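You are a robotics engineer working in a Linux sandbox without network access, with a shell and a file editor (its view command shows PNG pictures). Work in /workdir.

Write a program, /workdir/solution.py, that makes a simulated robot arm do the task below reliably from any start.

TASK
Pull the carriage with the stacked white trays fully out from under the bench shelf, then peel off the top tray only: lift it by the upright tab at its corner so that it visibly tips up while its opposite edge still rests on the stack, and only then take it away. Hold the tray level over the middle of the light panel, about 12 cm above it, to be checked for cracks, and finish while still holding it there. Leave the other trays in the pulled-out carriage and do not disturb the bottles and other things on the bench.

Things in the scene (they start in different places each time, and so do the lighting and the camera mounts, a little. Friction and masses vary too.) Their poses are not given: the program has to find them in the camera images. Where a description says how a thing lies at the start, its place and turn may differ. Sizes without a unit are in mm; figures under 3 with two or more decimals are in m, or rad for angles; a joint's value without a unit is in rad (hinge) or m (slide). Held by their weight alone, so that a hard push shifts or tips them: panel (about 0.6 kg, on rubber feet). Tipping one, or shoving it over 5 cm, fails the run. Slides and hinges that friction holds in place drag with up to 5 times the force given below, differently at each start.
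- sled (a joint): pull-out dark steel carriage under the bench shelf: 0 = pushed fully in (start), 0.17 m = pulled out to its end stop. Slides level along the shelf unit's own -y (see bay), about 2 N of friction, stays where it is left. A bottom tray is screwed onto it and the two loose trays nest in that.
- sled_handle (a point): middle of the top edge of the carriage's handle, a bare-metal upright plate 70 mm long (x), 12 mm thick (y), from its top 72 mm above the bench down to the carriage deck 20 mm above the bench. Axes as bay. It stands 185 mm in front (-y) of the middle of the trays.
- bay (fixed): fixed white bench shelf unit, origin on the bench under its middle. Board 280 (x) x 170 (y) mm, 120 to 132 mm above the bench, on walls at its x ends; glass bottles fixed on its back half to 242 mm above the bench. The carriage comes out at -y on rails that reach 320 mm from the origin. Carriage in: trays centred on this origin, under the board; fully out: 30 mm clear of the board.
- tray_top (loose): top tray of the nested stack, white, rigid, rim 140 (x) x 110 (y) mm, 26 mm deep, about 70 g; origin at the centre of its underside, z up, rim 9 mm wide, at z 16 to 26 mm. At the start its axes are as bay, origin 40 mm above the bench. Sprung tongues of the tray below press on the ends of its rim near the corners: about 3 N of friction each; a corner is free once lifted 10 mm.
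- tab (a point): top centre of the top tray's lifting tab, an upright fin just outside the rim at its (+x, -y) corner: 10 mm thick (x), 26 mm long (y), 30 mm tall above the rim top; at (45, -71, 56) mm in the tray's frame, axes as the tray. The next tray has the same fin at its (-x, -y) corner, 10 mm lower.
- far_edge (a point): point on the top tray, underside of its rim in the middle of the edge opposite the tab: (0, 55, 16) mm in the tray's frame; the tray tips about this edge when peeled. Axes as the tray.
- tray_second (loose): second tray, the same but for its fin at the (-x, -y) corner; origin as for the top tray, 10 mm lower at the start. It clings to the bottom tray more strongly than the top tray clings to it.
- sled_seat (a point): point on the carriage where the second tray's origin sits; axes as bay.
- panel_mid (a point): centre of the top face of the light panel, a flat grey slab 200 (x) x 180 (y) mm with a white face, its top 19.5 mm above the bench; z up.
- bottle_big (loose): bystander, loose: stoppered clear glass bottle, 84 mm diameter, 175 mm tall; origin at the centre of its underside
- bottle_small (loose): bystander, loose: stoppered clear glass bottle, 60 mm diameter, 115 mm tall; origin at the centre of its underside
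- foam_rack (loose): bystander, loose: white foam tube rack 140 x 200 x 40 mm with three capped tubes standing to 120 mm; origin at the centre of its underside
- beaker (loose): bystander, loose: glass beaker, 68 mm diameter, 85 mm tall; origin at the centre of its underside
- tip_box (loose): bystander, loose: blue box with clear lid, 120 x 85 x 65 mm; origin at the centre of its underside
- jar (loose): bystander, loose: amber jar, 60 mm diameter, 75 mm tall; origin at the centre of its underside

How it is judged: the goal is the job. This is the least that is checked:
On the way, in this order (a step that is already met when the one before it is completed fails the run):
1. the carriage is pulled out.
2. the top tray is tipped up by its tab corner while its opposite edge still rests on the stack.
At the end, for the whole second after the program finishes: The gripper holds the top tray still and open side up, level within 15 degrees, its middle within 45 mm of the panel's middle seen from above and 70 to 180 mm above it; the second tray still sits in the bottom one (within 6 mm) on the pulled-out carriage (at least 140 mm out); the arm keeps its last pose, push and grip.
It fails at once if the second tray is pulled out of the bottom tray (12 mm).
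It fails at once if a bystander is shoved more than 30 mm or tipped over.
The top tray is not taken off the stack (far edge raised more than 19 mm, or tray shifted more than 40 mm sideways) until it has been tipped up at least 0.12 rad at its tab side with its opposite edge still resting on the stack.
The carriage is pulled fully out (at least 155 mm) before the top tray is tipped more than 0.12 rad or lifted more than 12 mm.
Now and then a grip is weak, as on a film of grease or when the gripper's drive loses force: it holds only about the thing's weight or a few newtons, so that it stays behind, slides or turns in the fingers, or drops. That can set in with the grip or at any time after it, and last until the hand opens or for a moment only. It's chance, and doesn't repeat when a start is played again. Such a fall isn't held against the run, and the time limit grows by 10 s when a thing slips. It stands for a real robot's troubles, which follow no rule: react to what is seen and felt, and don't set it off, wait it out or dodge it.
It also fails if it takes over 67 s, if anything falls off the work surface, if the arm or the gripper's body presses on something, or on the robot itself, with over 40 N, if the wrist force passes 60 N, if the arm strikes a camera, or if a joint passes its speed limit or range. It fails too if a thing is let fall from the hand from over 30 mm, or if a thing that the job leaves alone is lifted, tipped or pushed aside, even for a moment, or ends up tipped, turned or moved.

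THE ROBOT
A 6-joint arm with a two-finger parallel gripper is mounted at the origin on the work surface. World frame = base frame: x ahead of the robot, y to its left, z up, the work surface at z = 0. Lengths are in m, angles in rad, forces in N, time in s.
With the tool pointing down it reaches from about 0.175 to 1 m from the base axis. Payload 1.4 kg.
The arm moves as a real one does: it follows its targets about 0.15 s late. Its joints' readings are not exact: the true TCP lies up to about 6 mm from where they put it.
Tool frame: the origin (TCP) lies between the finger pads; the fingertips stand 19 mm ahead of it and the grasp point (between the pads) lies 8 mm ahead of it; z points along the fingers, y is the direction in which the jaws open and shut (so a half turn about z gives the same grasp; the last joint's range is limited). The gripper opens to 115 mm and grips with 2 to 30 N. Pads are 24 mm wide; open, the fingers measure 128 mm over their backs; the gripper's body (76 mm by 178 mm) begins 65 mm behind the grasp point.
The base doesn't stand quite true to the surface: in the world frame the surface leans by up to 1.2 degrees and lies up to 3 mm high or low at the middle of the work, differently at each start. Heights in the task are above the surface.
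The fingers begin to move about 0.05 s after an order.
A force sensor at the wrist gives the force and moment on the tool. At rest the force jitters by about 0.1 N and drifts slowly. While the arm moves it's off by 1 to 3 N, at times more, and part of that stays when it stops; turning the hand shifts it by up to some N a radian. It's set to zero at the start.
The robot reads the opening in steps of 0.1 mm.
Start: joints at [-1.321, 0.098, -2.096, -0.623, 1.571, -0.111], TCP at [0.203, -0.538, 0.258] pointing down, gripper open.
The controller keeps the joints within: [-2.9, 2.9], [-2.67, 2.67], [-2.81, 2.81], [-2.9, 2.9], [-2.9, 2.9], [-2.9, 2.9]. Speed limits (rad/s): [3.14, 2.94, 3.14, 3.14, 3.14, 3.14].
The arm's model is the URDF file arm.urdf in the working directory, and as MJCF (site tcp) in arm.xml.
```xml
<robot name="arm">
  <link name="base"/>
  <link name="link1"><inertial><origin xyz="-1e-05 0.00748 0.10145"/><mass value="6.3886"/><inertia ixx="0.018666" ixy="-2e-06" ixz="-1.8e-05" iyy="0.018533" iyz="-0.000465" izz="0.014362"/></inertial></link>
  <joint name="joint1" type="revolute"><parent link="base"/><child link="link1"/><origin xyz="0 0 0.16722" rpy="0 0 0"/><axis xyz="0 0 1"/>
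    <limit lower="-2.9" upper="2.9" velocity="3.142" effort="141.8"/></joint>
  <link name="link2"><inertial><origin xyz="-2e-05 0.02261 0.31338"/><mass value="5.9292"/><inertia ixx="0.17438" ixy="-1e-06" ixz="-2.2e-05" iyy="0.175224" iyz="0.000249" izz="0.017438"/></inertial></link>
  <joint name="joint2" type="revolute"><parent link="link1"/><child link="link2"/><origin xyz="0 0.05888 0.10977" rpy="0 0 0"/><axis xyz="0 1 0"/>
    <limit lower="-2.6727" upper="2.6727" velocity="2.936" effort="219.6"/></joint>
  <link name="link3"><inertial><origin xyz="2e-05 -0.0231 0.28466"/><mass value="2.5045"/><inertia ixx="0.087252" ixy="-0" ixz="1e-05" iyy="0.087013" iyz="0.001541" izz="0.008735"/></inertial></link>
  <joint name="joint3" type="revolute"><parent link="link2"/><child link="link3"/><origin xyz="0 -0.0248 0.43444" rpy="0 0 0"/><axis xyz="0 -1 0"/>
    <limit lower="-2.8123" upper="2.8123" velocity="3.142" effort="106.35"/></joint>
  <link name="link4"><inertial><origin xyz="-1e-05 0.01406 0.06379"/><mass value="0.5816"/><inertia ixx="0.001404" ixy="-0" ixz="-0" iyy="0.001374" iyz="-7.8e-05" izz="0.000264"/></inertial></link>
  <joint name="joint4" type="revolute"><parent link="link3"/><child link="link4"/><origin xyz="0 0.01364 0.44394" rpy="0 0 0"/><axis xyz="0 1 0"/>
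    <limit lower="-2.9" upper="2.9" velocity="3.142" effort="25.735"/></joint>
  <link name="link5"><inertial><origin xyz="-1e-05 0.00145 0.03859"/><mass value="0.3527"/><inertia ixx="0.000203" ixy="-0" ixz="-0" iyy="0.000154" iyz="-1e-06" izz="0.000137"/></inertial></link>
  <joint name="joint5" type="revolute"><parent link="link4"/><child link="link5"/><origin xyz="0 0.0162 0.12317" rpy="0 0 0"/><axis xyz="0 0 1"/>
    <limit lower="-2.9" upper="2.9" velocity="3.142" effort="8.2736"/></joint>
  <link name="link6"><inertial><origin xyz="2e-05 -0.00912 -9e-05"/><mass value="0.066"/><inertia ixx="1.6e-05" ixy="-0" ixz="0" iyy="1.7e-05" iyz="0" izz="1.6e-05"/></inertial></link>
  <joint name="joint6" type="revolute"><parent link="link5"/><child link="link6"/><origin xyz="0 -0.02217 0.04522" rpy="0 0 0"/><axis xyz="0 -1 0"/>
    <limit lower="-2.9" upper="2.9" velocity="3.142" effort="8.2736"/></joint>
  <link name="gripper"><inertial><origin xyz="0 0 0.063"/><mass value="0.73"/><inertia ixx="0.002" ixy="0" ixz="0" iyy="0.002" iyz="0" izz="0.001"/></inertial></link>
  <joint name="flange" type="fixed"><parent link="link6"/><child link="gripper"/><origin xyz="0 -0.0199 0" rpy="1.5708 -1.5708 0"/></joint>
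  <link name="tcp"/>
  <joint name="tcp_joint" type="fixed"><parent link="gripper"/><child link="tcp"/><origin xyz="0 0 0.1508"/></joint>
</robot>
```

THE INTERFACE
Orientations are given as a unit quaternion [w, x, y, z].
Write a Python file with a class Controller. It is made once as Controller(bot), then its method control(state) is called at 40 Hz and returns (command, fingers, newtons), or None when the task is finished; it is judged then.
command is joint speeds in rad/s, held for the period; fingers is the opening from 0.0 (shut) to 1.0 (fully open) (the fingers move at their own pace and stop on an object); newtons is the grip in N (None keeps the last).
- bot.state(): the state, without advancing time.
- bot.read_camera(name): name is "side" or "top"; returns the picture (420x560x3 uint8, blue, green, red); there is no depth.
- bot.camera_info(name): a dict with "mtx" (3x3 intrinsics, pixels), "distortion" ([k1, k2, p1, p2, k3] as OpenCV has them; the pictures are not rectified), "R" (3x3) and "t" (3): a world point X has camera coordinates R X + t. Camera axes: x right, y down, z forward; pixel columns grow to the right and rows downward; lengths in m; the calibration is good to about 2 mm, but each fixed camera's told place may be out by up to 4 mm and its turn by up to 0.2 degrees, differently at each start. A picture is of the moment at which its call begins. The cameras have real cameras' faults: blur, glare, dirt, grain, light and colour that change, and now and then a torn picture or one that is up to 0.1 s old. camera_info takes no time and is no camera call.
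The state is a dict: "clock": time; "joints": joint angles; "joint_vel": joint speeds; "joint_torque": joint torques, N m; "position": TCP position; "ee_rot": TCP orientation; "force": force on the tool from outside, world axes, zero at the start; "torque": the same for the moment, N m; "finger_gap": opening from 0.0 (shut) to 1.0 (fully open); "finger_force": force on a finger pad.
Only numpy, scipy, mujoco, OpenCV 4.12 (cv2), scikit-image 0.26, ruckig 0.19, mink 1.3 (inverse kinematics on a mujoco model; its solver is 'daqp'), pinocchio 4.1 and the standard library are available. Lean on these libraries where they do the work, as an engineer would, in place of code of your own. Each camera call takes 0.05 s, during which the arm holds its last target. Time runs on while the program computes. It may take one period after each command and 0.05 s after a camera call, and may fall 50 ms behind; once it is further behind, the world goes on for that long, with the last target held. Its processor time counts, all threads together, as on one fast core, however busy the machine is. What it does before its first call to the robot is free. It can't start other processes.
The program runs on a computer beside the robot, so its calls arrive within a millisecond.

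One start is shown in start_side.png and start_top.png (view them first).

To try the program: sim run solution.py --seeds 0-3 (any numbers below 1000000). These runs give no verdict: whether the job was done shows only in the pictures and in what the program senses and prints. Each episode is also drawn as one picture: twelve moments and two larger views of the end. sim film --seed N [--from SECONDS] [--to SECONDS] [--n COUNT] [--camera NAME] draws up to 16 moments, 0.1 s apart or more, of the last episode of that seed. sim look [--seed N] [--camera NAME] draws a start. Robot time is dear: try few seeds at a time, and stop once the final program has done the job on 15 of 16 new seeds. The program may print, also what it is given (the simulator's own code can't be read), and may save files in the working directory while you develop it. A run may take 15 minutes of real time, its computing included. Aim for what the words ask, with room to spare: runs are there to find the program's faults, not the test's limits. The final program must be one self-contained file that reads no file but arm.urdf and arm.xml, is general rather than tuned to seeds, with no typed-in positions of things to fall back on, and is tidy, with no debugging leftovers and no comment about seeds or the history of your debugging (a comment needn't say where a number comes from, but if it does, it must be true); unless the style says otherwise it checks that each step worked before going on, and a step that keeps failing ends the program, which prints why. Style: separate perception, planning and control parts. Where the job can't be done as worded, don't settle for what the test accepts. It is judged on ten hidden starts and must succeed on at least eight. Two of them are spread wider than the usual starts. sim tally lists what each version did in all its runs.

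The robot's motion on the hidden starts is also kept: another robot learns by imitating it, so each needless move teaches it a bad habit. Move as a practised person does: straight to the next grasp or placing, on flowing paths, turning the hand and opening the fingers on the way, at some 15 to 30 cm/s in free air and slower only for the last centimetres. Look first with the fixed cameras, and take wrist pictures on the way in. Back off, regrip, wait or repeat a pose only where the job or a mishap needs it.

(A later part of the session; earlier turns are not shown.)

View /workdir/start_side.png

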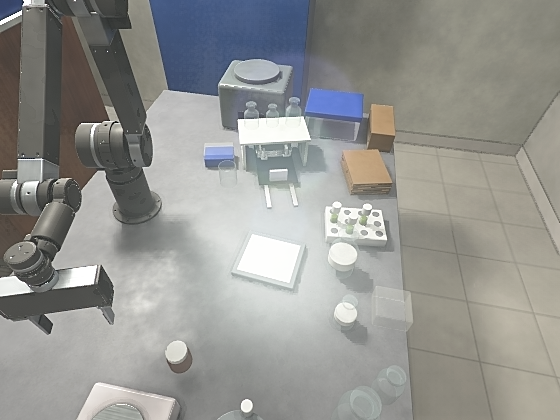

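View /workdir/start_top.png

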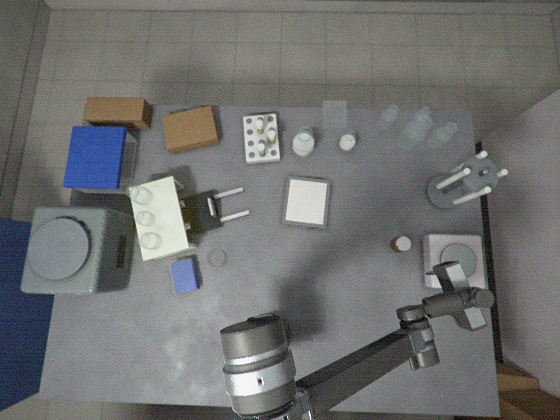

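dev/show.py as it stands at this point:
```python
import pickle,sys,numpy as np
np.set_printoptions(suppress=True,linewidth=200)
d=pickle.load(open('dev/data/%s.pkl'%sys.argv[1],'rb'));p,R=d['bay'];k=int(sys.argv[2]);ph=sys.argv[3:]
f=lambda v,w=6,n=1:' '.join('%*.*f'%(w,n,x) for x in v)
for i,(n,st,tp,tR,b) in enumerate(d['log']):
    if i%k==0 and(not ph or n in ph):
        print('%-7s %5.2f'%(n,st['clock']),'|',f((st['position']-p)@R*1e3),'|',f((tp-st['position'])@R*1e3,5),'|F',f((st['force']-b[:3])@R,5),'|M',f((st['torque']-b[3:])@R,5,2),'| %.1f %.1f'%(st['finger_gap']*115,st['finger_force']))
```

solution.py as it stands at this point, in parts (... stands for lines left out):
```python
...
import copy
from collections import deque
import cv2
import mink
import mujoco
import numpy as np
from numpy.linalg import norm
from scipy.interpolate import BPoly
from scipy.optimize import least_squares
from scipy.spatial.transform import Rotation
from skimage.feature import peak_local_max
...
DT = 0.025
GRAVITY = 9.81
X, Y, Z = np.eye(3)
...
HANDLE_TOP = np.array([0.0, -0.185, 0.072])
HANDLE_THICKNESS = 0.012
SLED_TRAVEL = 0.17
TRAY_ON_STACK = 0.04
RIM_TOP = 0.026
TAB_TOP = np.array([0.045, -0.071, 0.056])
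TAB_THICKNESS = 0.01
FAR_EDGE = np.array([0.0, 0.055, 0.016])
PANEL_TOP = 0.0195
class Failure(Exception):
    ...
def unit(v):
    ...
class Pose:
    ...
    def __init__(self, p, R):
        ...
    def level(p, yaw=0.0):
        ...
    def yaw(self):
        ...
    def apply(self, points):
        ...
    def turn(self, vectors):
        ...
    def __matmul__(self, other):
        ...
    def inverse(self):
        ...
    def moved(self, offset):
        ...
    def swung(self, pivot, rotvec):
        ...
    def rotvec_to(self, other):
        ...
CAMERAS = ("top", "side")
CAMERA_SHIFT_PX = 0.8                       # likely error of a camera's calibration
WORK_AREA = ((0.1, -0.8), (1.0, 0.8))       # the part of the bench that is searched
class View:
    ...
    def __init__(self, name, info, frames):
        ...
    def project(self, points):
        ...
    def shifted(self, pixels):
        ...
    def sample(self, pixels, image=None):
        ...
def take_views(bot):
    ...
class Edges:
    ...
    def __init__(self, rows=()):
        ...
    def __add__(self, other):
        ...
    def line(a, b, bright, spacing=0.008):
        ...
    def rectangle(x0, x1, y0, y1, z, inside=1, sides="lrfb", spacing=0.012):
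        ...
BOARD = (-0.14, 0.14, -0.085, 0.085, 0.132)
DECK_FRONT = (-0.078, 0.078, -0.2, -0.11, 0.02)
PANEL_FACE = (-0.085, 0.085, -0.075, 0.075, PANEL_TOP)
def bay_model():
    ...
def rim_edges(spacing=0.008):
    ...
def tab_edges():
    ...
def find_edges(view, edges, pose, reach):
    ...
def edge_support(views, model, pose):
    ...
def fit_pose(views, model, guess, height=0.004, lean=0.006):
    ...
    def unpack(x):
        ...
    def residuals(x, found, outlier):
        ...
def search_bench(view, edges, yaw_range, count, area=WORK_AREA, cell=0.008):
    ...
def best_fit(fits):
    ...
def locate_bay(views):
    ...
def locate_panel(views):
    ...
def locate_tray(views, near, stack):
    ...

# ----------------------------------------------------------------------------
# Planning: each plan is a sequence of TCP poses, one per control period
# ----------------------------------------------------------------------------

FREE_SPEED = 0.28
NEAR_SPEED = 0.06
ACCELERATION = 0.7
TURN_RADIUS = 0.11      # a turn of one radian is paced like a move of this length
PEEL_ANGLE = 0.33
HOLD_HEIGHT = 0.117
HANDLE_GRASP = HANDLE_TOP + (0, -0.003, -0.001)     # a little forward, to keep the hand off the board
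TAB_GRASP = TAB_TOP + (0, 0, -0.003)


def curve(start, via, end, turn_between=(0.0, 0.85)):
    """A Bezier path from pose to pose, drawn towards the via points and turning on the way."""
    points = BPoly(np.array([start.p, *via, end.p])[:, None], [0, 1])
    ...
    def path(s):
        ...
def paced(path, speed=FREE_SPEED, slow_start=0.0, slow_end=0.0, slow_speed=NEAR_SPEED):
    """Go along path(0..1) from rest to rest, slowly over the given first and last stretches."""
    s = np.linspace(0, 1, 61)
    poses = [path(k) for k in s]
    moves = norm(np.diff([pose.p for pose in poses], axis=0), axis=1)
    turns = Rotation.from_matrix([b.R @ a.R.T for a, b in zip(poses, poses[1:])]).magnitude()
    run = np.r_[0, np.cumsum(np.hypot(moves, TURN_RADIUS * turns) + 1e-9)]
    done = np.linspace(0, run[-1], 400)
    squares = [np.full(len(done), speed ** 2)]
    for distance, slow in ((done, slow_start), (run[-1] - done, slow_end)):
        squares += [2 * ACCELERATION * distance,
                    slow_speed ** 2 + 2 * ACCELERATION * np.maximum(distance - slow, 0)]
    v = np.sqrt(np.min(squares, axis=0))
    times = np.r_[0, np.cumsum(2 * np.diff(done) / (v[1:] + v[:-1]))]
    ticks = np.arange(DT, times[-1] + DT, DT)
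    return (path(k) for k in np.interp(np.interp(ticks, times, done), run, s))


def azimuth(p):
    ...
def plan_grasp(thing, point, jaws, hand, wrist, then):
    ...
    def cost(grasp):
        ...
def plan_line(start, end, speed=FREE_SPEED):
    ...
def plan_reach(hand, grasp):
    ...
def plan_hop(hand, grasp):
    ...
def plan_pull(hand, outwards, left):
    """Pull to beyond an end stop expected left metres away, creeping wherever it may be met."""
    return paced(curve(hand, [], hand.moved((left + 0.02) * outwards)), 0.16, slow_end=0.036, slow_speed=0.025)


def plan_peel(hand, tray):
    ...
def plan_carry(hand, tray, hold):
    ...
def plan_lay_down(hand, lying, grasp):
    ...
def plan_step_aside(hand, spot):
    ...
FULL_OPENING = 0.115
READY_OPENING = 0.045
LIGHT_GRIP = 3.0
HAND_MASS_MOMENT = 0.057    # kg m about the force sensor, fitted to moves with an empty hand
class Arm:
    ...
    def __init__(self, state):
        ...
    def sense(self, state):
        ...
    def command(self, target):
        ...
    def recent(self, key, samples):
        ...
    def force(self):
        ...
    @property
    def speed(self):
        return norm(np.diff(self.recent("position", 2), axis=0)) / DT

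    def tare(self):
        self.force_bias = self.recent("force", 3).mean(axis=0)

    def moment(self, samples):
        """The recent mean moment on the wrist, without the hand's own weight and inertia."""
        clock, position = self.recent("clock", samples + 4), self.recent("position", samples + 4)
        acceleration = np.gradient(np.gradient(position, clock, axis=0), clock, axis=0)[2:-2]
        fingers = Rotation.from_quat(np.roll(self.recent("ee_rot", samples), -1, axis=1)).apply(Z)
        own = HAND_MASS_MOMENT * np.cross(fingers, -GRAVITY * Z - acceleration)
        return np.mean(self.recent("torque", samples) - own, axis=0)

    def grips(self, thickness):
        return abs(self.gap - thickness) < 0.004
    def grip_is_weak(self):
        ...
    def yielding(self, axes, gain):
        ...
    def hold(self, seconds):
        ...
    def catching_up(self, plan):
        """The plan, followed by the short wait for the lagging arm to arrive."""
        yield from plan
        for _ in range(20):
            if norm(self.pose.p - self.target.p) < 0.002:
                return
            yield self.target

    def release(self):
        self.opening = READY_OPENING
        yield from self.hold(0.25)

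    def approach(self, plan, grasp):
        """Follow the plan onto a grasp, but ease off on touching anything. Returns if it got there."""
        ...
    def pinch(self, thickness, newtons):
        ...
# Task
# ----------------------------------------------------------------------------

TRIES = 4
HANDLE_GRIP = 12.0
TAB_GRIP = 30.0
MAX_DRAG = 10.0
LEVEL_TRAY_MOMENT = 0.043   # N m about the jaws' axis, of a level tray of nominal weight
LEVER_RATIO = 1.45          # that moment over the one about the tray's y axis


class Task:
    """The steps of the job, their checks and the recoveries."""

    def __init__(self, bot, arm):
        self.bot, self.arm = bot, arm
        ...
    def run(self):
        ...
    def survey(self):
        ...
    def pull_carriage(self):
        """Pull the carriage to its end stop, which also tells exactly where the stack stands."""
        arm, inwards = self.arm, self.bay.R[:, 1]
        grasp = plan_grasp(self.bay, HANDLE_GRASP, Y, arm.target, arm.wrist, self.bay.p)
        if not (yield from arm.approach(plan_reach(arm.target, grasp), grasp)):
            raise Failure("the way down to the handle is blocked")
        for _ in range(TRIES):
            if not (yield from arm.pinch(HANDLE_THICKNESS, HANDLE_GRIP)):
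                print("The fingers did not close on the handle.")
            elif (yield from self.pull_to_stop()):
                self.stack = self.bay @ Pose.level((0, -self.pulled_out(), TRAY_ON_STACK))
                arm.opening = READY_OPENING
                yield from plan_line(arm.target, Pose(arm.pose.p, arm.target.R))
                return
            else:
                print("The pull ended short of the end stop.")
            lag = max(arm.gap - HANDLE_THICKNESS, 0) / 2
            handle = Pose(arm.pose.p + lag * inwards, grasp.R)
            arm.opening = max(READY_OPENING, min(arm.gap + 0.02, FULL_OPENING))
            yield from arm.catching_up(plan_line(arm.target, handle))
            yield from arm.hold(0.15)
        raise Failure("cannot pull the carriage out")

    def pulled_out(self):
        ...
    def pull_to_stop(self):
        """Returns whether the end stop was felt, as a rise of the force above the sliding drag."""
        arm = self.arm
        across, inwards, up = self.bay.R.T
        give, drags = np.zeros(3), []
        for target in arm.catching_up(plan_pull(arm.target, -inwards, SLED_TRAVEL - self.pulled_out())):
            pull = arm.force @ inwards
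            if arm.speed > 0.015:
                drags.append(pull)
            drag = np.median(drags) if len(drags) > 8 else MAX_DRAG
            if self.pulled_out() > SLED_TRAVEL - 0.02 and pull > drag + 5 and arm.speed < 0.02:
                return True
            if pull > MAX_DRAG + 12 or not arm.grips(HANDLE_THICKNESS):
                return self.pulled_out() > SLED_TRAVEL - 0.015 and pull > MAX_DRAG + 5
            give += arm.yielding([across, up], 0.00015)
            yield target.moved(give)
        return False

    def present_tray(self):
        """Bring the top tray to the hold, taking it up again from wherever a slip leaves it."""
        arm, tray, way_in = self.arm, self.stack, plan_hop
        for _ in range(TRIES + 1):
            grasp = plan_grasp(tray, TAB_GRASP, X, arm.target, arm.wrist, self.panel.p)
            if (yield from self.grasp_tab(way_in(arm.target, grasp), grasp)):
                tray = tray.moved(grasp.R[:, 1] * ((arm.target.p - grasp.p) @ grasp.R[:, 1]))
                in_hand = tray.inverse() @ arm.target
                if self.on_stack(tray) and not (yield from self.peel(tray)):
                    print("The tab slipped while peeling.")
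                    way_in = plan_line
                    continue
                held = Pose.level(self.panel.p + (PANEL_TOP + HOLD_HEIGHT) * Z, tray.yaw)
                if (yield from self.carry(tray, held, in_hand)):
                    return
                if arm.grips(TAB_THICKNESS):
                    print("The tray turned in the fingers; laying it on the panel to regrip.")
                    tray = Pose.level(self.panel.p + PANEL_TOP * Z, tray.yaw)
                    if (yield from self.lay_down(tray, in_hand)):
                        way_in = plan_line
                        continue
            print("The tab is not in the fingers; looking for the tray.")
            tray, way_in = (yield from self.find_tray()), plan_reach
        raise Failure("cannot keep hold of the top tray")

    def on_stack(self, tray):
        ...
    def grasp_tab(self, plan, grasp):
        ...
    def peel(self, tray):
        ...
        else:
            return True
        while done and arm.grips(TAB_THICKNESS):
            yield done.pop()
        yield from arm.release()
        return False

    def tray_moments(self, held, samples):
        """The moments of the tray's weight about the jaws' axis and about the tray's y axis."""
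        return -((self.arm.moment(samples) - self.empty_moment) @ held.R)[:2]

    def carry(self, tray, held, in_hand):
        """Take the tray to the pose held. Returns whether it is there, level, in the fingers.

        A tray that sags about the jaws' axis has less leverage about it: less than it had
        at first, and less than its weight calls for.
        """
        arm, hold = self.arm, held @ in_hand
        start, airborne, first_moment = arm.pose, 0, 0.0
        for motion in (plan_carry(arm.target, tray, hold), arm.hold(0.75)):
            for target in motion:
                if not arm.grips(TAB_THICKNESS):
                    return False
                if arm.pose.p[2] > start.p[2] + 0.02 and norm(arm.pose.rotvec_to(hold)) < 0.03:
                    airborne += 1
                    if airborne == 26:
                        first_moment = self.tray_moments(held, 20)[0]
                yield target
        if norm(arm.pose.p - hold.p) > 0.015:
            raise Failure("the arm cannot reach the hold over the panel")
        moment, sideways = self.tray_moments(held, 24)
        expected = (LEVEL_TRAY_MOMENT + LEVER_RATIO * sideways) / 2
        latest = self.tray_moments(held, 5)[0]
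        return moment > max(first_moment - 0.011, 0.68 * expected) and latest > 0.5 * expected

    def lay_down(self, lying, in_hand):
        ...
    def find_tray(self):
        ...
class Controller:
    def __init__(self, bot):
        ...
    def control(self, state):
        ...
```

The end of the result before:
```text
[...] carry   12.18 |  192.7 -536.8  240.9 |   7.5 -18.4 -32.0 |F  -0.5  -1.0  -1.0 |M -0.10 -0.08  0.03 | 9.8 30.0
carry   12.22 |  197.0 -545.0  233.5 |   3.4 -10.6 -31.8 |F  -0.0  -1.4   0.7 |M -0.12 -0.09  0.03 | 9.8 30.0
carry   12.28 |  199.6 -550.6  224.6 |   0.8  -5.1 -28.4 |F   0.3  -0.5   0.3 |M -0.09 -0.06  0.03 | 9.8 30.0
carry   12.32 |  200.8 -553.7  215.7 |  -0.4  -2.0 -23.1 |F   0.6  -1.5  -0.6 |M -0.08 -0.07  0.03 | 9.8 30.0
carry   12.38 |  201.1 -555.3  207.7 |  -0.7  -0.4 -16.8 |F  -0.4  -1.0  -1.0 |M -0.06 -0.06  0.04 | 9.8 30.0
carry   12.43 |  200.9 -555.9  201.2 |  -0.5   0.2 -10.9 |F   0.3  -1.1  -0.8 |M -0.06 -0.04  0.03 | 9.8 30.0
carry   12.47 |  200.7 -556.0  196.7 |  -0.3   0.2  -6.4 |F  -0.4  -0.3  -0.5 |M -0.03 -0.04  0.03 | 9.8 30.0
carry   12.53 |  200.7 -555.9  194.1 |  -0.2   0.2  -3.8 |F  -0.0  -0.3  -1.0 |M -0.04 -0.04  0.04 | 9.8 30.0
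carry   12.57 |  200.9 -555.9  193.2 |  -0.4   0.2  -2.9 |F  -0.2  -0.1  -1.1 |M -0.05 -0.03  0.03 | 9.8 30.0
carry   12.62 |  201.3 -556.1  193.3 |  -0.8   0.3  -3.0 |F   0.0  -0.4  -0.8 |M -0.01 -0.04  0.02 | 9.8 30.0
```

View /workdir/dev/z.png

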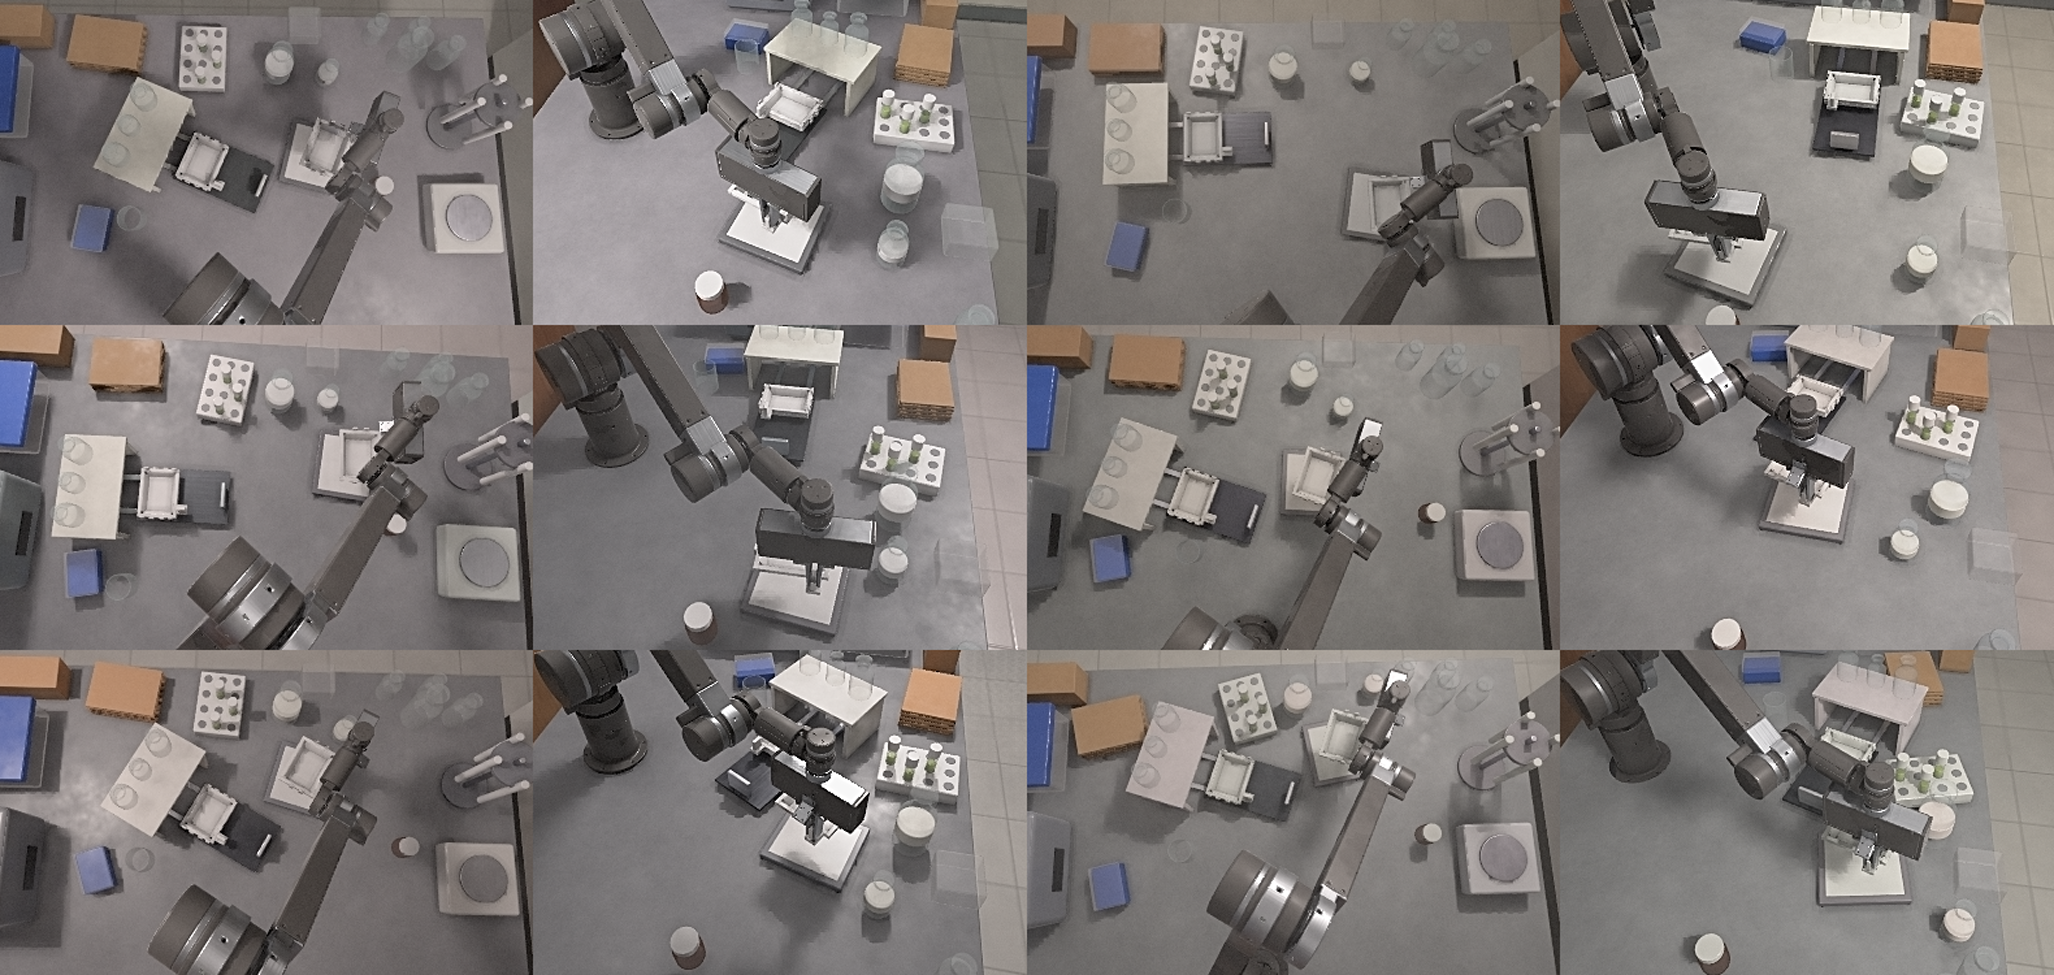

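```bash
cd /workdir; cat > dev/t7.py <<'E'
import pickle,sys,glob
sys.path.insert(0,'.')
from solution import *
np.set_printoptions(suppress=True,precision=2,linewidth=200)
M=bay_model();acc={c:[] for c in CAMERAS}
for i in range(16):
    d=pickle.load(open('dev/data/g%02d.pkl'%i,'rb'));V=[View(c,d['info'][c],d[c][:3]) for c in CAMERAS];b,_=locate_bay(V)
    for v in V:
        px,n,c=find_edges(v,M[v.name],b,2.5);r=np.sum((px-v.project(b.apply(M[v.name].points)))*n,1);r[c<.05]=np.nan;acc[v.name].append(r)
for c in CAMERAS:
    e=M[c];A=np.array(acc[c]);key=np.c_[e.bright,np.round(e.points*(1-np.abs(e.along)),3)]
    for k in np.unique(key,axis=0):print(c,k[:3],k[3:]*1e3,'%.2f px toward bright'%np.nanmedian(A[:,(key==k).all(1)]))
E
python3 dev/t7.py
cat > dev/faults.py <<'E'

_W=Controller
class Controller(_W):
    def control(s,st):
        if s.mem.get('hide'): st=dict(st,finger_force=s.arm.grip)
        return _W.control(s,st)
    def fault(s,ph,st,r):
        m=s.mem;t=st['clock'];v,o,g=r
        if ph!=m.get('ph'): m['ph']=ph;m['t0']=t
        todo=m.setdefault('todo',list(FAULTS))
        if todo and 'on' not in m and ph==todo[0][0] and t-m['t0']>=todo[0][1]:
            m['on']=(t,)+todo.pop(0);print('  FAULT',m['on'])
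        if 'on' in m:
            t0,_,_,kind,dur=m['on'];m['hide']=kind!='drive'
            if o>0 or t-t0>dur: del m['on'];m['hide']=False
            elif kind=='drop' and t-t0>dur-.3: return v,.0125/.115,2
            else: return v,o,2
        return r
E
mk(){ cat solution.py dev/wrap.py dev/faults.py > dev/exp.py; echo "FAULTS=$1" >> dev/exp.py; }
mk "[('pull_to_stop',.5,'drive',99),('peel',0,'drive',99),('peel',0,'grease',99)]"; sim run dev/exp.py --seeds 21
mk "[('carry',1.3,'drop',.5)]"; sim run dev/exp.py --seeds 22
```

```text
top [-1. -0. -0.] [-78.  -0.  20.] 0.26 px toward bright
top [-1. -0. -0.] [-42.  -0.  10.] 0.12 px toward bright
top [-1. -0. -0.] [58. -0. 10.] 0.15 px toward bright
top [-1. -0. -0.] [140.   0. 132.] -0.18 px toward bright
top [-0. -1. -0.] [   0. -179.   72.] -0.18 px toward bright
top [-0. -1. -0.] [  0.  85. 132.] -0.26 px toward bright
top [0. 1. 0.] [ -0. -85. 132.] -0.22 px toward bright
top [1. 0. 0.] [-140.   -0.  132.] 0.10 px toward bright
top [1. 0. 0.] [-58.  -0.  10.] 0.34 px toward bright
top [1. 0. 0.] [42. -0. 10.] 0.31 px toward bright
top [1. 0. 0.] [78. -0. 20.] 0.44 px toward bright
side [-1. -0. -0.] [-78.  -0.  20.] 0.21 px toward bright
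side [-1. -0. -0.] [-42.  -0.  10.] 0.33 px toward bright
side [-1. -0. -0.] [  35. -185.    0.] -0.01 px toward bright
side [-1. -0. -0.] [58. -0. 10.] 0.34 px toward bright
side [-1. -0. -0.] [140.  -0. 132.] 0.17 px toward bright
side [-0. -1. -0.] [   0. -179.   72.] 0.15 px toward bright
side [-0. -1. -0.] [ -0.  85. 132.] -0.13 px toward bright
side [0. 0. 1.] [  -0. -191.   20.] 0.45 px toward bright
side [1. 0. 0.] [-140.    0.  132.] -0.35 px toward bright
side [1. 0. 0.] [-58.  -0.  10.] -0.01 px toward bright
side [1. 0. 0.] [ -35. -185.    0.] -0.12 px toward bright
side [1. 0. 0.] [42. -0. 10.] -0.05 px toward bright
side [1. 0. 0.] [78. -0. 20.] 0.53 px toward bright
seed 21: ran (19.01 s, 0.23 s of it while the program computed)
  peaks (forces smoothed over 0.04 s; joint_speed as a share of its limit): {'wrist_N': 20.68, 'joint_speed': 0.76}
  printed:
      FAULT (5.8083, 'pull_to_stop', 0.5, 'drive', 99)
    The pull ended short of the end stop.
      FAULT (11.6833, 'peel', 0, 'drive', 99)
      FAULT (11.9333, 'peel', 0, 'grease', 99)
    The tab slipped while peeling.
      moments 20 [59.1 27.8]
      moments 24 [55.8 34.7]
    Done: the top tray is held level over the light panel.
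    log y5616_3069 yaw 0.01 stack y -0.1687
seed 21 drawn, picture: /workdir/pics/film_28_21.png
1 run
seed 22: ran (22.83 s, 0.53 s of it while the program computed)
  peaks (forces smoothed over 0.04 s; joint_speed as a share of its limit): {'wrist_N': 15.75, 'joint_speed': 0.78}
  printed:
      FAULT (11.8167, 'carry', 1.3, 'drop', 0.5)
      moments 20 [21.6 23.5]
    The tab is not in the fingers; looking for the tray.
      tray [ 0.536 -0.173  0.004] [-0.01  0.   -0.04] 0.79
      moments 20 [30.7 17.3]
      moments 24 [56.4 31.5]
    Done: the top tray is held level over the light panel.
    log y4358_3753 yaw 0.01 stack y -0.1637
seed 22 drawn, picture: /workdir/pics/film_29_22.png
1 run
```

```bash
cd /workdir; python3 dev/show.py y5616_3069 3 pull_to_stop pull_carriage pinch peel| sed -n 8,200p;  sim film --seed 22 --from 11.6 --to 21 --n 16
```

```text
pull_to_stop  5.33 |    1.1 -187.5   72.1 |  -1.2   0.3  -1.0 |F  -3.5  -2.3   3.3 |M -0.36  0.55  0.22 | 12.0 12.0
pull_to_stop  5.41 |    1.1 -187.5   72.1 |  -1.2  -4.4  -1.0 |F  -3.7  -2.5   3.3 |M -0.40  0.56  0.22 | 12.0 12.0
pull_to_stop  5.48 |    1.1 -187.6   72.1 |  -1.2 -12.8  -1.0 |F  -6.4   3.6   6.2 |M  0.48  1.14  0.16 | 11.9 12.0
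pull_to_stop  5.56 |    1.2 -190.0   72.0 |  -1.4 -22.1  -0.8 |F -11.6   6.9  14.0 |M  1.03  2.03  0.03 | 12.0 12.0
pull_to_stop  5.63 |    1.3 -197.1   72.1 |  -1.6 -27.0  -0.8 |F  -6.8   7.2   9.5 |M  1.03  1.29 -0.04 | 12.0 12.0
pull_to_stop  5.71 |    1.5 -207.4   72.2 |  -1.8 -28.7  -0.8 |F  -3.9   6.5   6.7 |M  0.97  0.81 -0.03 | 12.0 12.0
pull_to_stop  5.78 |    1.6 -219.0   72.3 |  -2.0 -29.1  -0.9 |F  -1.1   5.5   4.7 |M  0.93  0.47 -0.00 | 12.0 12.0
pull_carriage  5.86 |    1.8 -231.4   72.4 |  -2.1 -24.5  -0.9 |F  -0.1   3.7   3.8 |M  0.75  0.13  0.02 | 17.1 2.1
pull_carriage  5.93 |    2.0 -243.3   72.5 |  -2.0  -9.3  -0.9 |F   0.2   2.4   1.6 |M  0.58 -0.15  0.03 | 13.1 1.9
pull_carriage  6.01 |    2.0 -250.4   72.5 |  -1.5   5.0  -0.7 |F   0.9  -0.4   0.1 |M  0.08 -0.16  0.01 | 21.9 0.5
pull_carriage  6.08 |    1.5 -251.0   72.2 |  -0.2  14.8  -0.1 |F  -0.2  -0.7  -0.0 |M -0.05 -0.01  0.01 | 33.1 0.0
pull_carriage  6.16 |    1.0 -246.0   72.1 |   0.6  15.4   0.2 |F  -0.9  -0.1  -0.1 |M -0.01  0.01 -0.00 | 42.2 0.0
pull_carriage  6.23 |    1.6 -238.6   72.9 |   0.2   9.7  -0.4 |F  -0.5   0.1  -0.2 |M  0.02 -0.01  0.00 | 44.4 0.0
pull_carriage  6.31 |    2.7 -232.5   73.8 |  -0.9   3.6  -1.4 |F  -0.3   0.3  -0.5 |M  0.04 -0.02 -0.00 | 44.9 0.0
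pull_carriage  6.38 |    3.2 -229.5   74.1 |  -1.4   0.7  -1.7 |F  -0.0   0.3  -0.3 |M  0.02 -0.01  0.01 | 45.0 0.0
pull_carriage  6.46 |    3.2 -229.0   74.0 |  -1.4   0.1  -1.6 |F  -0.1  -2.1   2.0 |M -0.40  0.02  0.02 | 45.0 1.0
pull_carriage  6.53 |    3.2 -229.0   74.0 |  -1.4   0.2  -1.6 |F   0.3  -2.3   1.8 |M -0.40 -0.04  0.03 | 45.0 1.0
pull_carriage  6.61 |    3.2 -229.0   73.9 |  -1.4   0.1  -1.5 |F   0.4  -2.2   1.7 |M -0.42 -0.08  0.04 | 45.0 1.0
pull_carriage  6.68 |    3.2 -229.0   73.8 |  -1.4   0.1  -1.4 |F   0.2  -2.6   2.3 |M -0.49 -0.05  0.03 | 45.0 1.2
pull_carriage  6.76 |    3.2 -229.0   73.8 |  -1.4   0.1  -1.4 |F   0.2  -2.9   2.7 |M -0.56 -0.05  0.03 | 45.0 1.4
pull_carriage  6.83 |    3.2 -229.0   73.8 |  -1.4   0.1  -1.4 |F   0.1  -3.3   3.0 |M -0.63 -0.04  0.04 | 45.0 1.6
pinch    6.91 |    3.2 -229.0   73.8 |  -1.4   0.1  -1.3 |F  -0.1  -0.2   0.1 |M -0.72  0.01  0.03 | 45.0 1.7
pinch    6.98 |    3.2 -229.2   73.8 |  -1.4   0.3  -1.4 |F   0.2  -2.7  -0.1 |M -1.19 -0.04  0.05 | 44.2 3.0
pinch    7.06 |    3.2 -229.3   73.7 |  -1.4   0.5  -1.3 |F  -0.7  -2.6   1.2 |M -1.17  0.14  0.04 | 37.6 3.0
pinch    7.13 |    3.2 -229.4   73.7 |  -1.4   0.6  -1.3 |F  -1.4  -2.7   1.9 |M -1.11  0.29  0.03 | 25.6 2.7
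pinch    7.21 |    3.2 -229.4   73.7 |  -1.4   0.5  -1.3 |F  -1.4  -2.4   2.0 |M -1.03  0.28  0.02 | 12.7 2.6
pinch    7.28 |    3.1 -228.8   73.7 |  -1.3  -0.0  -1.3 |F  -0.5   1.6   1.3 |M -0.48  0.13  0.16 | 12.0 12.0
pinch    7.36 |    3.1 -228.9   73.7 |  -1.4  -0.0  -1.3 |F  -0.6   1.4   1.3 |M -0.47  0.12  0.16 | 12.0 12.0
pull_to_stop  7.43 |    3.2 -228.9   73.7 |  -1.4  -2.0  -1.3 |F  -0.6   1.4   1.3 |M -0.47  0.12  0.17 | 12.0 12.0
pull_to_stop  7.51 |    3.2 -228.9   73.7 |  -1.4  -7.9  -1.3 |F  -1.0   3.6   1.8 |M -0.10  0.23  0.14 | 11.9 12.0
pull_to_stop  7.58 |    3.2 -229.4   73.6 |  -1.4 -17.2  -1.2 |F  -3.9  10.6   5.8 |M  1.05  0.76  0.07 | 12.0 12.0
pull_to_stop  7.66 |    3.3 -234.1   73.6 |  -1.6 -24.5  -1.1 |F  -9.6  10.8  15.7 |M  1.08  1.84  0.00 | 12.0 12.0
pull_to_stop  7.73 |    3.4 -242.6   73.7 |  -1.8 -28.0  -1.0 |F  -5.7  10.4  10.8 |M  1.06  1.10 -0.01 | 12.0 12.0
pull_to_stop  7.81 |    3.6 -253.4   73.8 |  -2.0 -29.1  -1.0 |F  -4.8  10.4   8.7 |M  1.01  0.72 -0.02 | 12.0 12.0
pull_to_stop  7.88 |    3.7 -265.2   73.9 |  -2.2 -29.4  -1.0 |F  -1.8  10.1   7.1 |M  0.99  0.36  0.03 | 12.0 12.0
pull_to_stop  7.96 |    3.9 -277.4   74.0 |  -2.4 -29.2  -1.1 |F  -0.4  10.3   5.5 |M  0.97  0.09  0.03 | 12.0 12.0
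pull_to_stop  8.03 |    4.1 -289.5   74.1 |  -2.5 -29.1  -1.1 |F   0.7   9.0   4.7 |M  0.97 -0.10  0.05 | 12.0 12.0
pull_to_stop  8.11 |    4.2 -301.5   74.2 |  -2.7 -27.8  -1.2 |F   2.6  10.0   3.0 |M  0.98 -0.46  0.04 | 12.0 12.0
pull_to_stop  8.18 |    4.4 -313.4   74.4 |  -2.8 -23.0  -1.3 |F  10.4   8.9  -3.7 |M  0.89 -1.71  0.04 | 12.0 12.0
pull_to_stop  8.26 |    4.5 -323.7   74.5 |  -2.8 -15.7  -1.6 |F  14.8   8.5 -12.0 |M  0.78 -2.55  0.07 | 12.0 12.0
pull_to_stop  8.33 |    4.6 -331.2   74.6 |  -2.8 -10.1  -1.7 |F  11.6   7.7  -8.3 |M  0.73 -1.99  0.10 | 12.0 12.0
pull_to_stop  8.41 |    4.7 -335.6   74.6 |  -2.7  -7.5  -1.8 |F   9.9   8.1  -5.7 |M  0.76 -1.70  0.11 | 12.0 12.0
pull_to_stop  8.48 |    4.8 -338.3   74.6 |  -2.7  -6.7  -1.9 |F   8.0   8.4  -3.5 |M  0.81 -1.41  0.09 | 12.0 12.0
pull_to_stop  8.56 |    4.8 -340.3   74.6 |  -2.6  -6.6  -1.9 |F   7.2   8.8  -1.9 |M  0.82 -1.15  0.06 | 12.0 12.0
pull_to_stop  8.63 |    4.8 -342.2   74.6 |  -2.6  -6.5  -1.9 |F   5.8   8.7  -1.3 |M  0.82 -0.96  0.06 | 12.0 12.0
pull_to_stop  8.71 |    4.9 -344.1   74.6 |  -2.6  -6.6  -1.9 |F   5.3   8.8  -0.5 |M  0.83 -0.83  0.04 | 12.0 12.0
pull_to_stop  8.78 |    4.9 -346.0   74.7 |  -2.6  -6.6  -1.9 |F   4.6   8.8  -0.0 |M  0.83 -0.74  0.04 | 12.0 12.0
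pull_to_stop  8.86 |    4.9 -347.9   74.7 |  -2.6  -6.6  -2.0 |F   4.2   8.8   0.9 |M  0.83 -0.66  0.04 | 12.0 12.0
pull_to_stop  8.93 |    5.0 -349.8   74.7 |  -2.6  -6.5  -2.0 |F   3.9   8.7   1.5 |M  0.84 -0.60  0.04 | 12.0 12.0
pull_to_stop  9.01 |    5.0 -351.6   74.7 |  -2.6  -6.5  -2.0 |F   3.6   9.0   1.5 |M  0.84 -0.55  0.03 | 12.0 12.0
pull_to_stop  9.08 |    5.0 -353.5   74.7 |  -2.6  -6.5  -2.0 |F   3.6   8.5   1.6 |M  0.83 -0.52  0.05 | 12.0 12.0
pull_carriage  9.16 |    5.0 -353.7   74.6 |  -2.3  -6.1  -1.7 |F  -0.3  19.5   8.5 |M  2.73  0.16  0.04 | 12.0 12.0
pull_carriage  9.23 |    5.0 -355.4   74.7 |  -0.8  -0.6  -0.7 |F   5.0   9.2  -1.1 |M  0.88 -0.83 -0.04 | 15.5 2.5
pull_carriage  9.31 |    3.7 -356.9   73.6 |   1.4   3.2   1.1 |F   0.0   3.5  -3.6 |M  0.01  0.00  0.00 | 25.5 0.0
pinch   11.18 |   45.9 -240.0   94.7 |  -0.9   0.3  -1.7 |F  -0.0   0.0   0.1 |M  0.01  0.02  0.00 | 45.0 0.0
pinch   11.26 |   46.1 -239.9   94.8 |  -1.1   0.2  -1.8 |F   0.1   0.3   0.3 |M  0.01  0.01 -0.01 | 43.8 0.0
pinch   11.33 |   46.2 -239.9   94.9 |  -1.2   0.1  -1.9 |F   0.1   0.3   0.2 |M  0.01  0.01 -0.01 | 35.2 0.0
pinch   11.41 |   46.3 -239.8   94.9 |  -1.3   0.1  -1.9 |F   0.2   0.3   0.3 |M  0.01  0.01 -0.00 | 24.0 0.0
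pinch   11.48 |   46.2 -239.8   94.8 |  -1.2   0.1  -1.8 |F  -0.7   0.0   0.9 |M -0.02  0.09 -0.00 | 12.2 0.2
pinch   11.56 |   46.3 -239.8   94.7 |  -1.3   0.1  -1.7 |F  -1.7  -0.0   3.3 |M -0.03  0.41  0.01 | 10.3 3.0
pinch   11.63 |   46.3 -239.7   94.7 |  -1.3   0.0  -1.7 |F  -2.5  -0.3   5.5 |M -0.05  0.88  0.07 | 9.9 30.1
peel    11.71 |   46.3 -239.8   94.7 |  -1.3   0.3  -1.0 |F  -0.4  -0.3   2.3 |M -0.06  0.12  0.01 | 10.3 2.0
peel    11.78 |   46.3 -239.8   94.6 |  -1.3   0.8   0.9 |F  -2.0   0.6   4.2 |M  0.10  0.46 -0.01 | 10.4 2.0
peel    11.86 |   46.2 -239.7   94.7 |  -1.2   0.0  -1.5 |F  -0.1  -1.0   1.7 |M -0.16  0.07  0.01 | 10.3 2.0
peel    11.93 |   46.1 -239.5   94.7 |  -1.1  -0.2  -1.7 |F  -0.3  -3.6   2.5 |M -0.60  0.42  0.12 | 9.9 30.0
peel    12.01 |   46.1 -238.8   94.5 |  -1.1  -0.9  -1.5 |F   0.0   0.2   0.2 |M  0.02  0.02 -0.02 | 13.4 0.0
peel    12.08 |   46.3 -238.8   94.6 |  -1.3  -0.9  -1.6 |F   0.2   0.2   0.2 |M  0.01  0.00 -0.02 | 23.4 0.0
pinch   12.31 |   46.3 -239.3   94.4 |  -1.3  -0.4  -1.4 |F   0.1  -0.1   0.0 |M  0.01  0.02  0.00 | 44.5 0.0
pinch   12.38 |   46.2 -239.4   94.3 |  -1.2  -0.3  -1.3 |F   0.0   0.2  -0.2 |M  0.01  0.02 -0.01 | 43.7 0.0
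pinch   12.46 |   46.1 -239.5   94.2 |  -1.1  -0.2  -1.2 |F   0.1   0.1  -0.0 |M  0.01  0.01 -0.01 | 35.2 0.0
pinch   12.53 |   46.1 -239.6   94.2 |  -1.1  -0.1  -1.2 |F   0.1   0.0  -0.1 |M  0.01  0.01 -0.01 | 24.0 0.0
pinch   12.61 |   46.1 -239.7   94.1 |  -1.1  -0.1  -1.1 |F  -0.3  -0.0   0.4 |M  0.01  0.14 -0.01 | 12.2 0.4
pinch   12.68 |   46.0 -239.7   94.1 |  -1.0  -0.1  -1.1 |F  -0.4   0.3   0.7 |M  0.03  0.13  0.04 | 10.3 3.0
pinch   12.76 |   46.0 -239.7   94.1 |  -1.0  -0.0  -1.1 |F  -0.8  -0.0   1.8 |M  0.01  0.54  0.11 | 9.9 30.0
peel    12.83 |   46.0 -239.7   94.1 |  -1.0   0.2  -0.5 |F  -0.8   0.0   1.9 |M  0.01  0.54  0.12 | 9.9 30.0
peel    12.91 |   46.0 -239.7   94.1 |  -1.0   1.1   2.5 |F  -0.8   1.7   1.9 |M  0.35  0.55  0.10 | 9.9 30.0
peel    12.98 |   45.6 -240.0   94.2 |  -0.6   2.5   5.7 |F   0.3   1.7   1.6 |M  0.69  0.36 -0.02 | 9.9 30.0
peel    13.06 |   45.2 -239.6   95.7 |  -0.2   3.3   7.4 |F   0.7   0.2   1.9 |M  0.70  0.26 -0.09 | 9.9 29.9
peel    13.13 |   45.2 -238.4   99.0 |  -0.2   3.4   7.2 |F  -0.8   0.6   1.5 |M  0.51  0.48 -0.05 | 9.9 29.9
peel    13.21 |   45.3 -237.1  102.5 |  -0.3   3.5   6.8 |F  -0.5  -0.6   1.2 |M  0.36  0.44 -0.03 | 9.9 29.9
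peel    13.28 |   45.3 -235.8  105.9 |  -0.3   3.6   6.6 |F  -0.8  -0.6   0.8 |M  0.29  0.39 -0.01 | 9.9 29.9
peel    13.36 |   45.6 -234.4  109.2 |  -0.6   3.8   6.3 |F  -0.1  -0.1   0.8 |M  0.28  0.42 -0.00 | 9.9 29.9
peel    13.43 |   45.6 -232.9  112.4 |  -0.6   3.9   6.2 |F  -0.1  -0.2   1.2 |M  0.25  0.39 -0.00 | 9.9 29.9
peel    13.51 |   45.6 -231.4  115.4 |  -0.6   4.1   6.1 |F  -0.2  -0.4   0.9 |M  0.25  0.37  0.01 | 9.9 29.9
peel    13.58 |   45.6 -229.8  118.5 |  -0.6   4.2   6.0 |F  -0.3  -0.4   1.6 |M  0.27  0.38 -0.01 | 9.9 29.9
peel    13.66 |   45.6 -228.1  121.5 |  -0.6   4.4   5.8 |F  -0.4  -0.7   1.5 |M  0.27  0.37  0.00 | 9.9 29.9
peel    13.73 |   45.6 -226.3  124.4 |  -0.6   4.5   5.7 |F  -0.2  -0.6   1.3 |M  0.27  0.38  0.00 | 9.9 29.9
peel    13.81 |   45.6 -224.4  127.3 |  -0.6   3.4   3.8 |F  -0.1  -0.3   1.2 |M  0.24  0.37  0.00 | 9.9 29.9
peel    13.88 |   45.7 -222.6  130.0 |  -0.7   1.6   1.2 |F  -0.3  -1.3   1.3 |M  0.06  0.41  0.03 | 9.9 29.9
picture: /workdir/pics/part_0_22.png
```

View /workdir/pics/part_0_22.png

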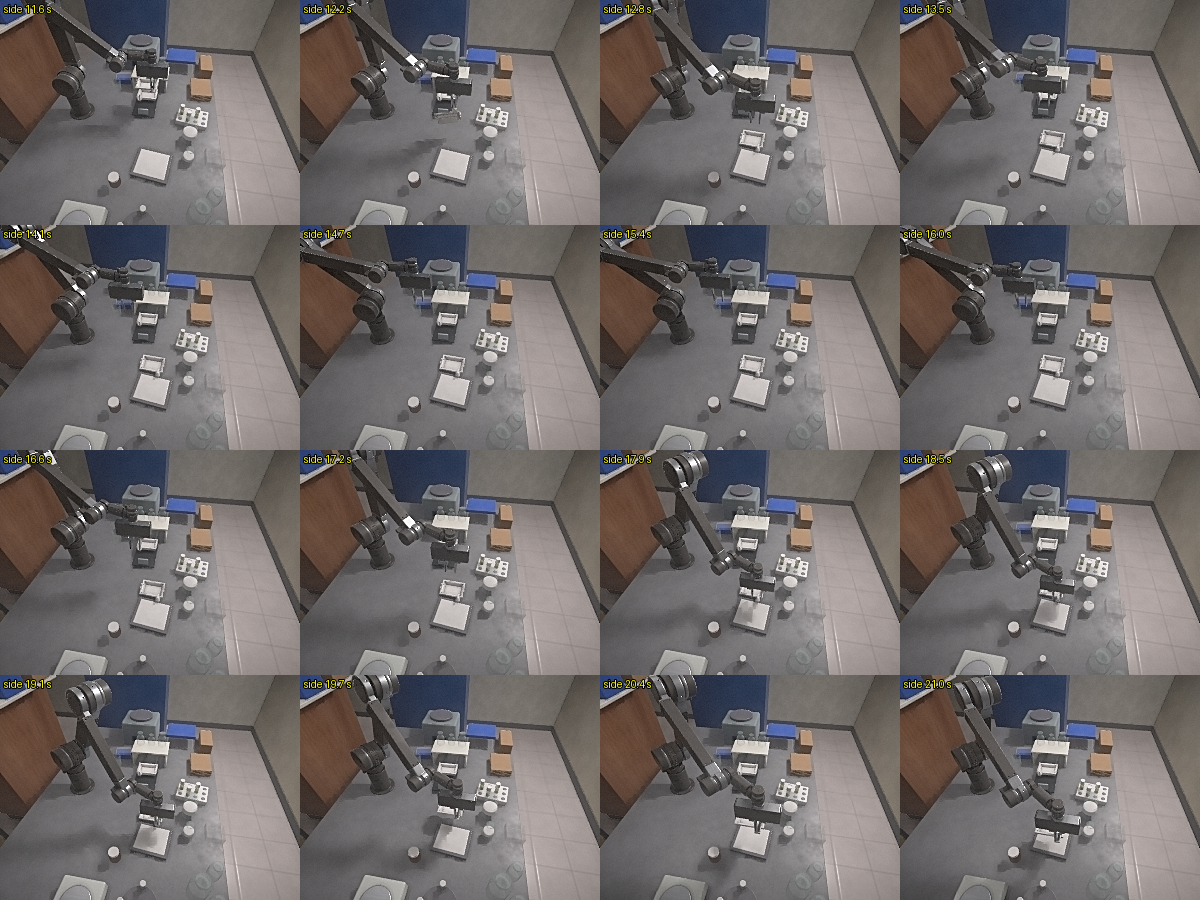

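```bash
cd /workdir; python3 - <<'E'
s=open('solution.py').read()
def rep(a,b):
    global s
    assert s.count(a)==1,a
    s=s.replace(a,b)
a=s.index("    moves = norm(np.diff([pose.p for");b=s.index("    times = np.r_[0, np.cumsum(2 * np.diff(done)")
s=s[:a]+'''    moves = np.diff([pose.p for pose in poses], axis=0)
    turns = Rotation.from_matrix([b.R @ a.R.T for a, b in zip(poses, poses[1:])]).magnitude()
    steps = np.hypot(norm(moves, axis=1), TURN_RADIUS * turns) + 1e-9
    run = np.r_[0, np.cumsum(steps)]
    bends = norm(np.diff(moves / steps[:, None], axis=0), axis=1) / steps[1:] + 1e-9
    done = np.linspace(0, run[-1], 400)
    limit = np.minimum(speed ** 2, CORNER_ACCELERATION / np.interp(done, run[1:-1], bends))
    slow = (done < slow_start) | (run[-1] - done < slow_end)
    limit[slow] = np.minimum(limit[slow], slow_speed ** 2)
    limit[[0, -1]] = 0
    ramp = 2 * ACCELERATION * done
    speeding_up = np.minimum.accumulate(limit - ramp) + ramp
    braking = np.minimum.accumulate((limit + ramp)[::-1])[::-1] - ramp
    v = np.sqrt(np.maximum(np.minimum(speeding_up, braking), 1e-12))
'''+s[b:]
rep('''    """Go along path(0..1) from rest to rest, slowly over the given first and last stretches."""''','''    """Go along path(0..1) from rest to rest, easing in bends and over the first and last stretches."""''')
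rep("ACCELERATION = 0.7\n","ACCELERATION = 0.7\nCORNER_ACCELERATION = 1.2\n")
rep("slow_end=0.036","slow_end=0.039")
rep("HANDLE_TOP + (0, -0.003, -0.001)","HANDLE_TOP + (0, -0.002, -0.001)")
rep("if self.pulled_out() > SLED_TRAVEL - 0.02 and","if self.pulled_out() > SLED_TRAVEL - 0.022 and")
rep('''            lag = max(arm.gap - HANDLE_THICKNESS, 0) / 2
''','''                yield from arm.come_to_rest()
            lag = max(arm.gap - HANDLE_THICKNESS, 0) / 2
''')
rep('''    def release(self):''','''    def come_to_rest(self):
        for _ in range(20):
            if self.speed < 0.01:
                return
            yield self.target

    def release(self):''')
rep('''    def moment(self, samples):
        """The recent mean moment on the wrist, without the hand's own weight and inertia."""
        clock, position = self.recent("clock", samples + 4), self.recent("position", samples + 4)
        acceleration = np.gradient(np.gradient(position, clock, axis=0), clock, axis=0)[2:-2]
''','''    def acceleration(self, samples):
        clock, position = self.recent("clock", samples + 4), self.recent("position", samples + 4)
        return np.gradient(np.gradient(position, clock, axis=0), clock, axis=0)[2:-2].mean(axis=0)

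    def moment(self, samples):
        """The recent mean moment on the wrist, without the hand's own weight and inertia."""
''')
rep("-GRAVITY * Z - acceleration)","-GRAVITY * Z - self.acceleration(samples))")
rep('''LEVEL_TRAY_MOMENT = 0.043   # N m about the jaws' axis, of a level tray of nominal weight
LEVER_RATIO = 1.45          # that moment over the one about the tray's y axis
''','''TRAY_MASS = 0.07
TRAY_LEVER = np.array([-0.042, 0.061, -0.19])   # force sensor to a held tray's centre of mass, tray axes
''')
rep('''    def tray_moments(self, held, samples):
        """The moments of the tray's weight about the jaws' axis and about the tray's y axis."""
        return -((self.arm.moment(samples) - self.empty_moment) @ held.R)[:2]
''','''    def weigh_tray(self, held, samples):
        """The tray's apparent mass, from its moment about the jaws' axis and about its own y axis.

        Sagging about the jaws' axis shortens only the first of the two levers.
        """
        inertia = TRAY_MASS * np.cross(held.turn(TRAY_LEVER), -self.arm.acceleration(samples))
        moment = (self.arm.moment(samples) - self.empty_moment - inertia) @ held.R
        return moment[:2] / np.cross(TRAY_LEVER, -GRAVITY * Z)[:2]
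''')
rep('''        A tray that sags about the jaws' axis has less leverage about it: less than it had
        at first, and less than its weight calls for.
''','''        The hand keeps its yaw, so the force sensor's offset stays as it was before the grasp.
        A tray that has sagged seems lighter than it did at first, and lighter than it should be.
''')
rep("start, airborne, first_moment = arm.pose, 0, 0.0","start, airborne, at_first = arm.pose, 0, 0.0")
rep("first_moment = self.tray_moments(held, 20)[0]","at_first = self.weigh_tray(held, 20)[0]")
rep('''        moment, sideways = self.tray_moments(held, 24)
        expected = (LEVEL_TRAY_MOMENT + LEVER_RATIO * sideways) / 2
        latest = self.tray_moments(held, 5)[0]
        return moment > max(first_moment - 0.011, 0.68 * expected) and latest > 0.5 * expected
''','''        apparent, mass = self.weigh_tray(held, 24)
        expected = (TRAY_MASS + mass) / 2
        just_now = self.weigh_tray(held, 5)[0]
        return apparent > max(at_first - 0.018, 0.68 * expected) and just_now > 0.5 * expected
''')
rep("for _ in range(TRIES + 1):\n            grasp","for tries_left in range(TRIES, -1, -1):\n            grasp")
rep('''                if arm.grips(TAB_THICKNESS):
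                    print("The tray turned''','''                if arm.grips(TAB_THICKNESS) and tries_left:
                    print("The tray turned''')
rep('''            print("The tab is not in the fingers; looking for the tray.")
            tray, way_in = (yield from self.find_tray()), plan_reach
        raise Failure("cannot keep hold of the top tray")''','''            if tries_left:
                print("The tab is not in the fingers; looking for the tray.")
                tray, way_in = (yield from self.find_tray()), plan_reach
        raise Failure("cannot keep the top tray level in the fingers")''')
open('solution.py','w').write(s)
E
sed -i 's/tray_moments/weigh_tray/g; s/moments/grams/' dev/wrap.py
cat > dev/mk.sh <<'E'
cd /workdir; cat solution.py dev/wrap.py dev/faults.py > dev/exp.py; echo "FAULTS=$1" >> dev/exp.py; sim run dev/exp.py --seeds $2
E
sh dev/mk.sh "[('pull_to_stop',.5,'drive',99),('peel',0,'grease',99)]" 30
sh dev/mk.sh "[('carry',0.25,'drop',.35)]" 31
sh dev/mk.sh "[('carry',1.2,'grease',99),('carry',.9,'drop',.6)]" 32
```

```text
seed 30: ran (26.27 s, 0.23 s of it while the program computed)
  peaks (forces smoothed over 0.04 s; joint_speed as a share of its limit): {'wrist_N': 19.79, 'joint_speed': 0.77}
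  printed:
      FAULT (5.3, 'pull_to_stop', 0.5, 'drive', 99)
    The pull ended short of the end stop.
      FAULT (10.425, 'peel', 0, 'grease', 99)
      grams 20 [41.7 62.9]
      grams 24 [34.7 88.2]
    The tray turned in the fingers; laying it on the panel to regrip.
      grams 20 [11.7 60. ]
      grams 24 [13.7 68.1]
    The tray turned in the fingers; laying it on the panel to regrip.
      grams 20 [75.1 32.9]
      grams 24 [72.2 56.3]
    Done: the top tray is held level over the light panel.
    log y5096_3103 yaw -0.05 stack y -0.1634
seed 30 drawn, picture: /workdir/pics/film_30_30.png
1 run
seed 31: ran (28.74 s, 0.84 s of it while the program computed)
  peaks (forces smoothed over 0.04 s; joint_speed as a share of its limit): {'wrist_N': 21.73, 'joint_speed': 0.77}
  printed:
      FAULT (11.0083, 'carry', 0.25, 'drop', 0.35)
    The tab is not in the fingers; looking for the tray.
      tray [ 0.517 -0.054  0.04 ] [-0.01  0.06  1.5 ] 0.4
    The tab is not in the fingers; looking for the tray.
      tray [0.526 0.079 0.051] [ 0.19 -0.03  0.16] 0.51
      grams 20 [83.4 65.8]
      grams 24 [79.8 75.9]
    Done: the top tray is held level over the light panel.
    log y5440_2372 yaw -0.03 stack y -0.1675
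seed 31 drawn, picture: /workdir/pics/film_31_31.png
1 run
seed 32: ran (30.44 s, 0.59 s of it while the program computed)
  peaks (forces smoothed over 0.04 s; joint_speed as a share of its limit): {'wrist_N': 19.14, 'joint_speed': 0.76}
  printed:
      FAULT (12.625, 'carry', 1.2, 'grease', 99)
      grams 20 [52.5 71.5]
      grams 24 [ 0.7 94.6]
    The tray turned in the fingers; laying it on the panel to regrip.
      FAULT (19.1, 'carry', 0.9, 'drop', 0.6)
      grams 20 [35.9 59.4]
    The tab is not in the fingers; looking for the tray.
      tray [ 0.465 -0.442 -0.003] [ 0.05 -0.   -0.19] 0.89
      grams 20 [80.5 76.4]
      grams 24 [92.1 77.4]
    Done: the top tray is held level over the light panel.
    log y5890_3014 yaw 0.00 stack y -0.1720
seed 32 drawn, picture: /workdir/pics/film_32_32.png
1 run
```

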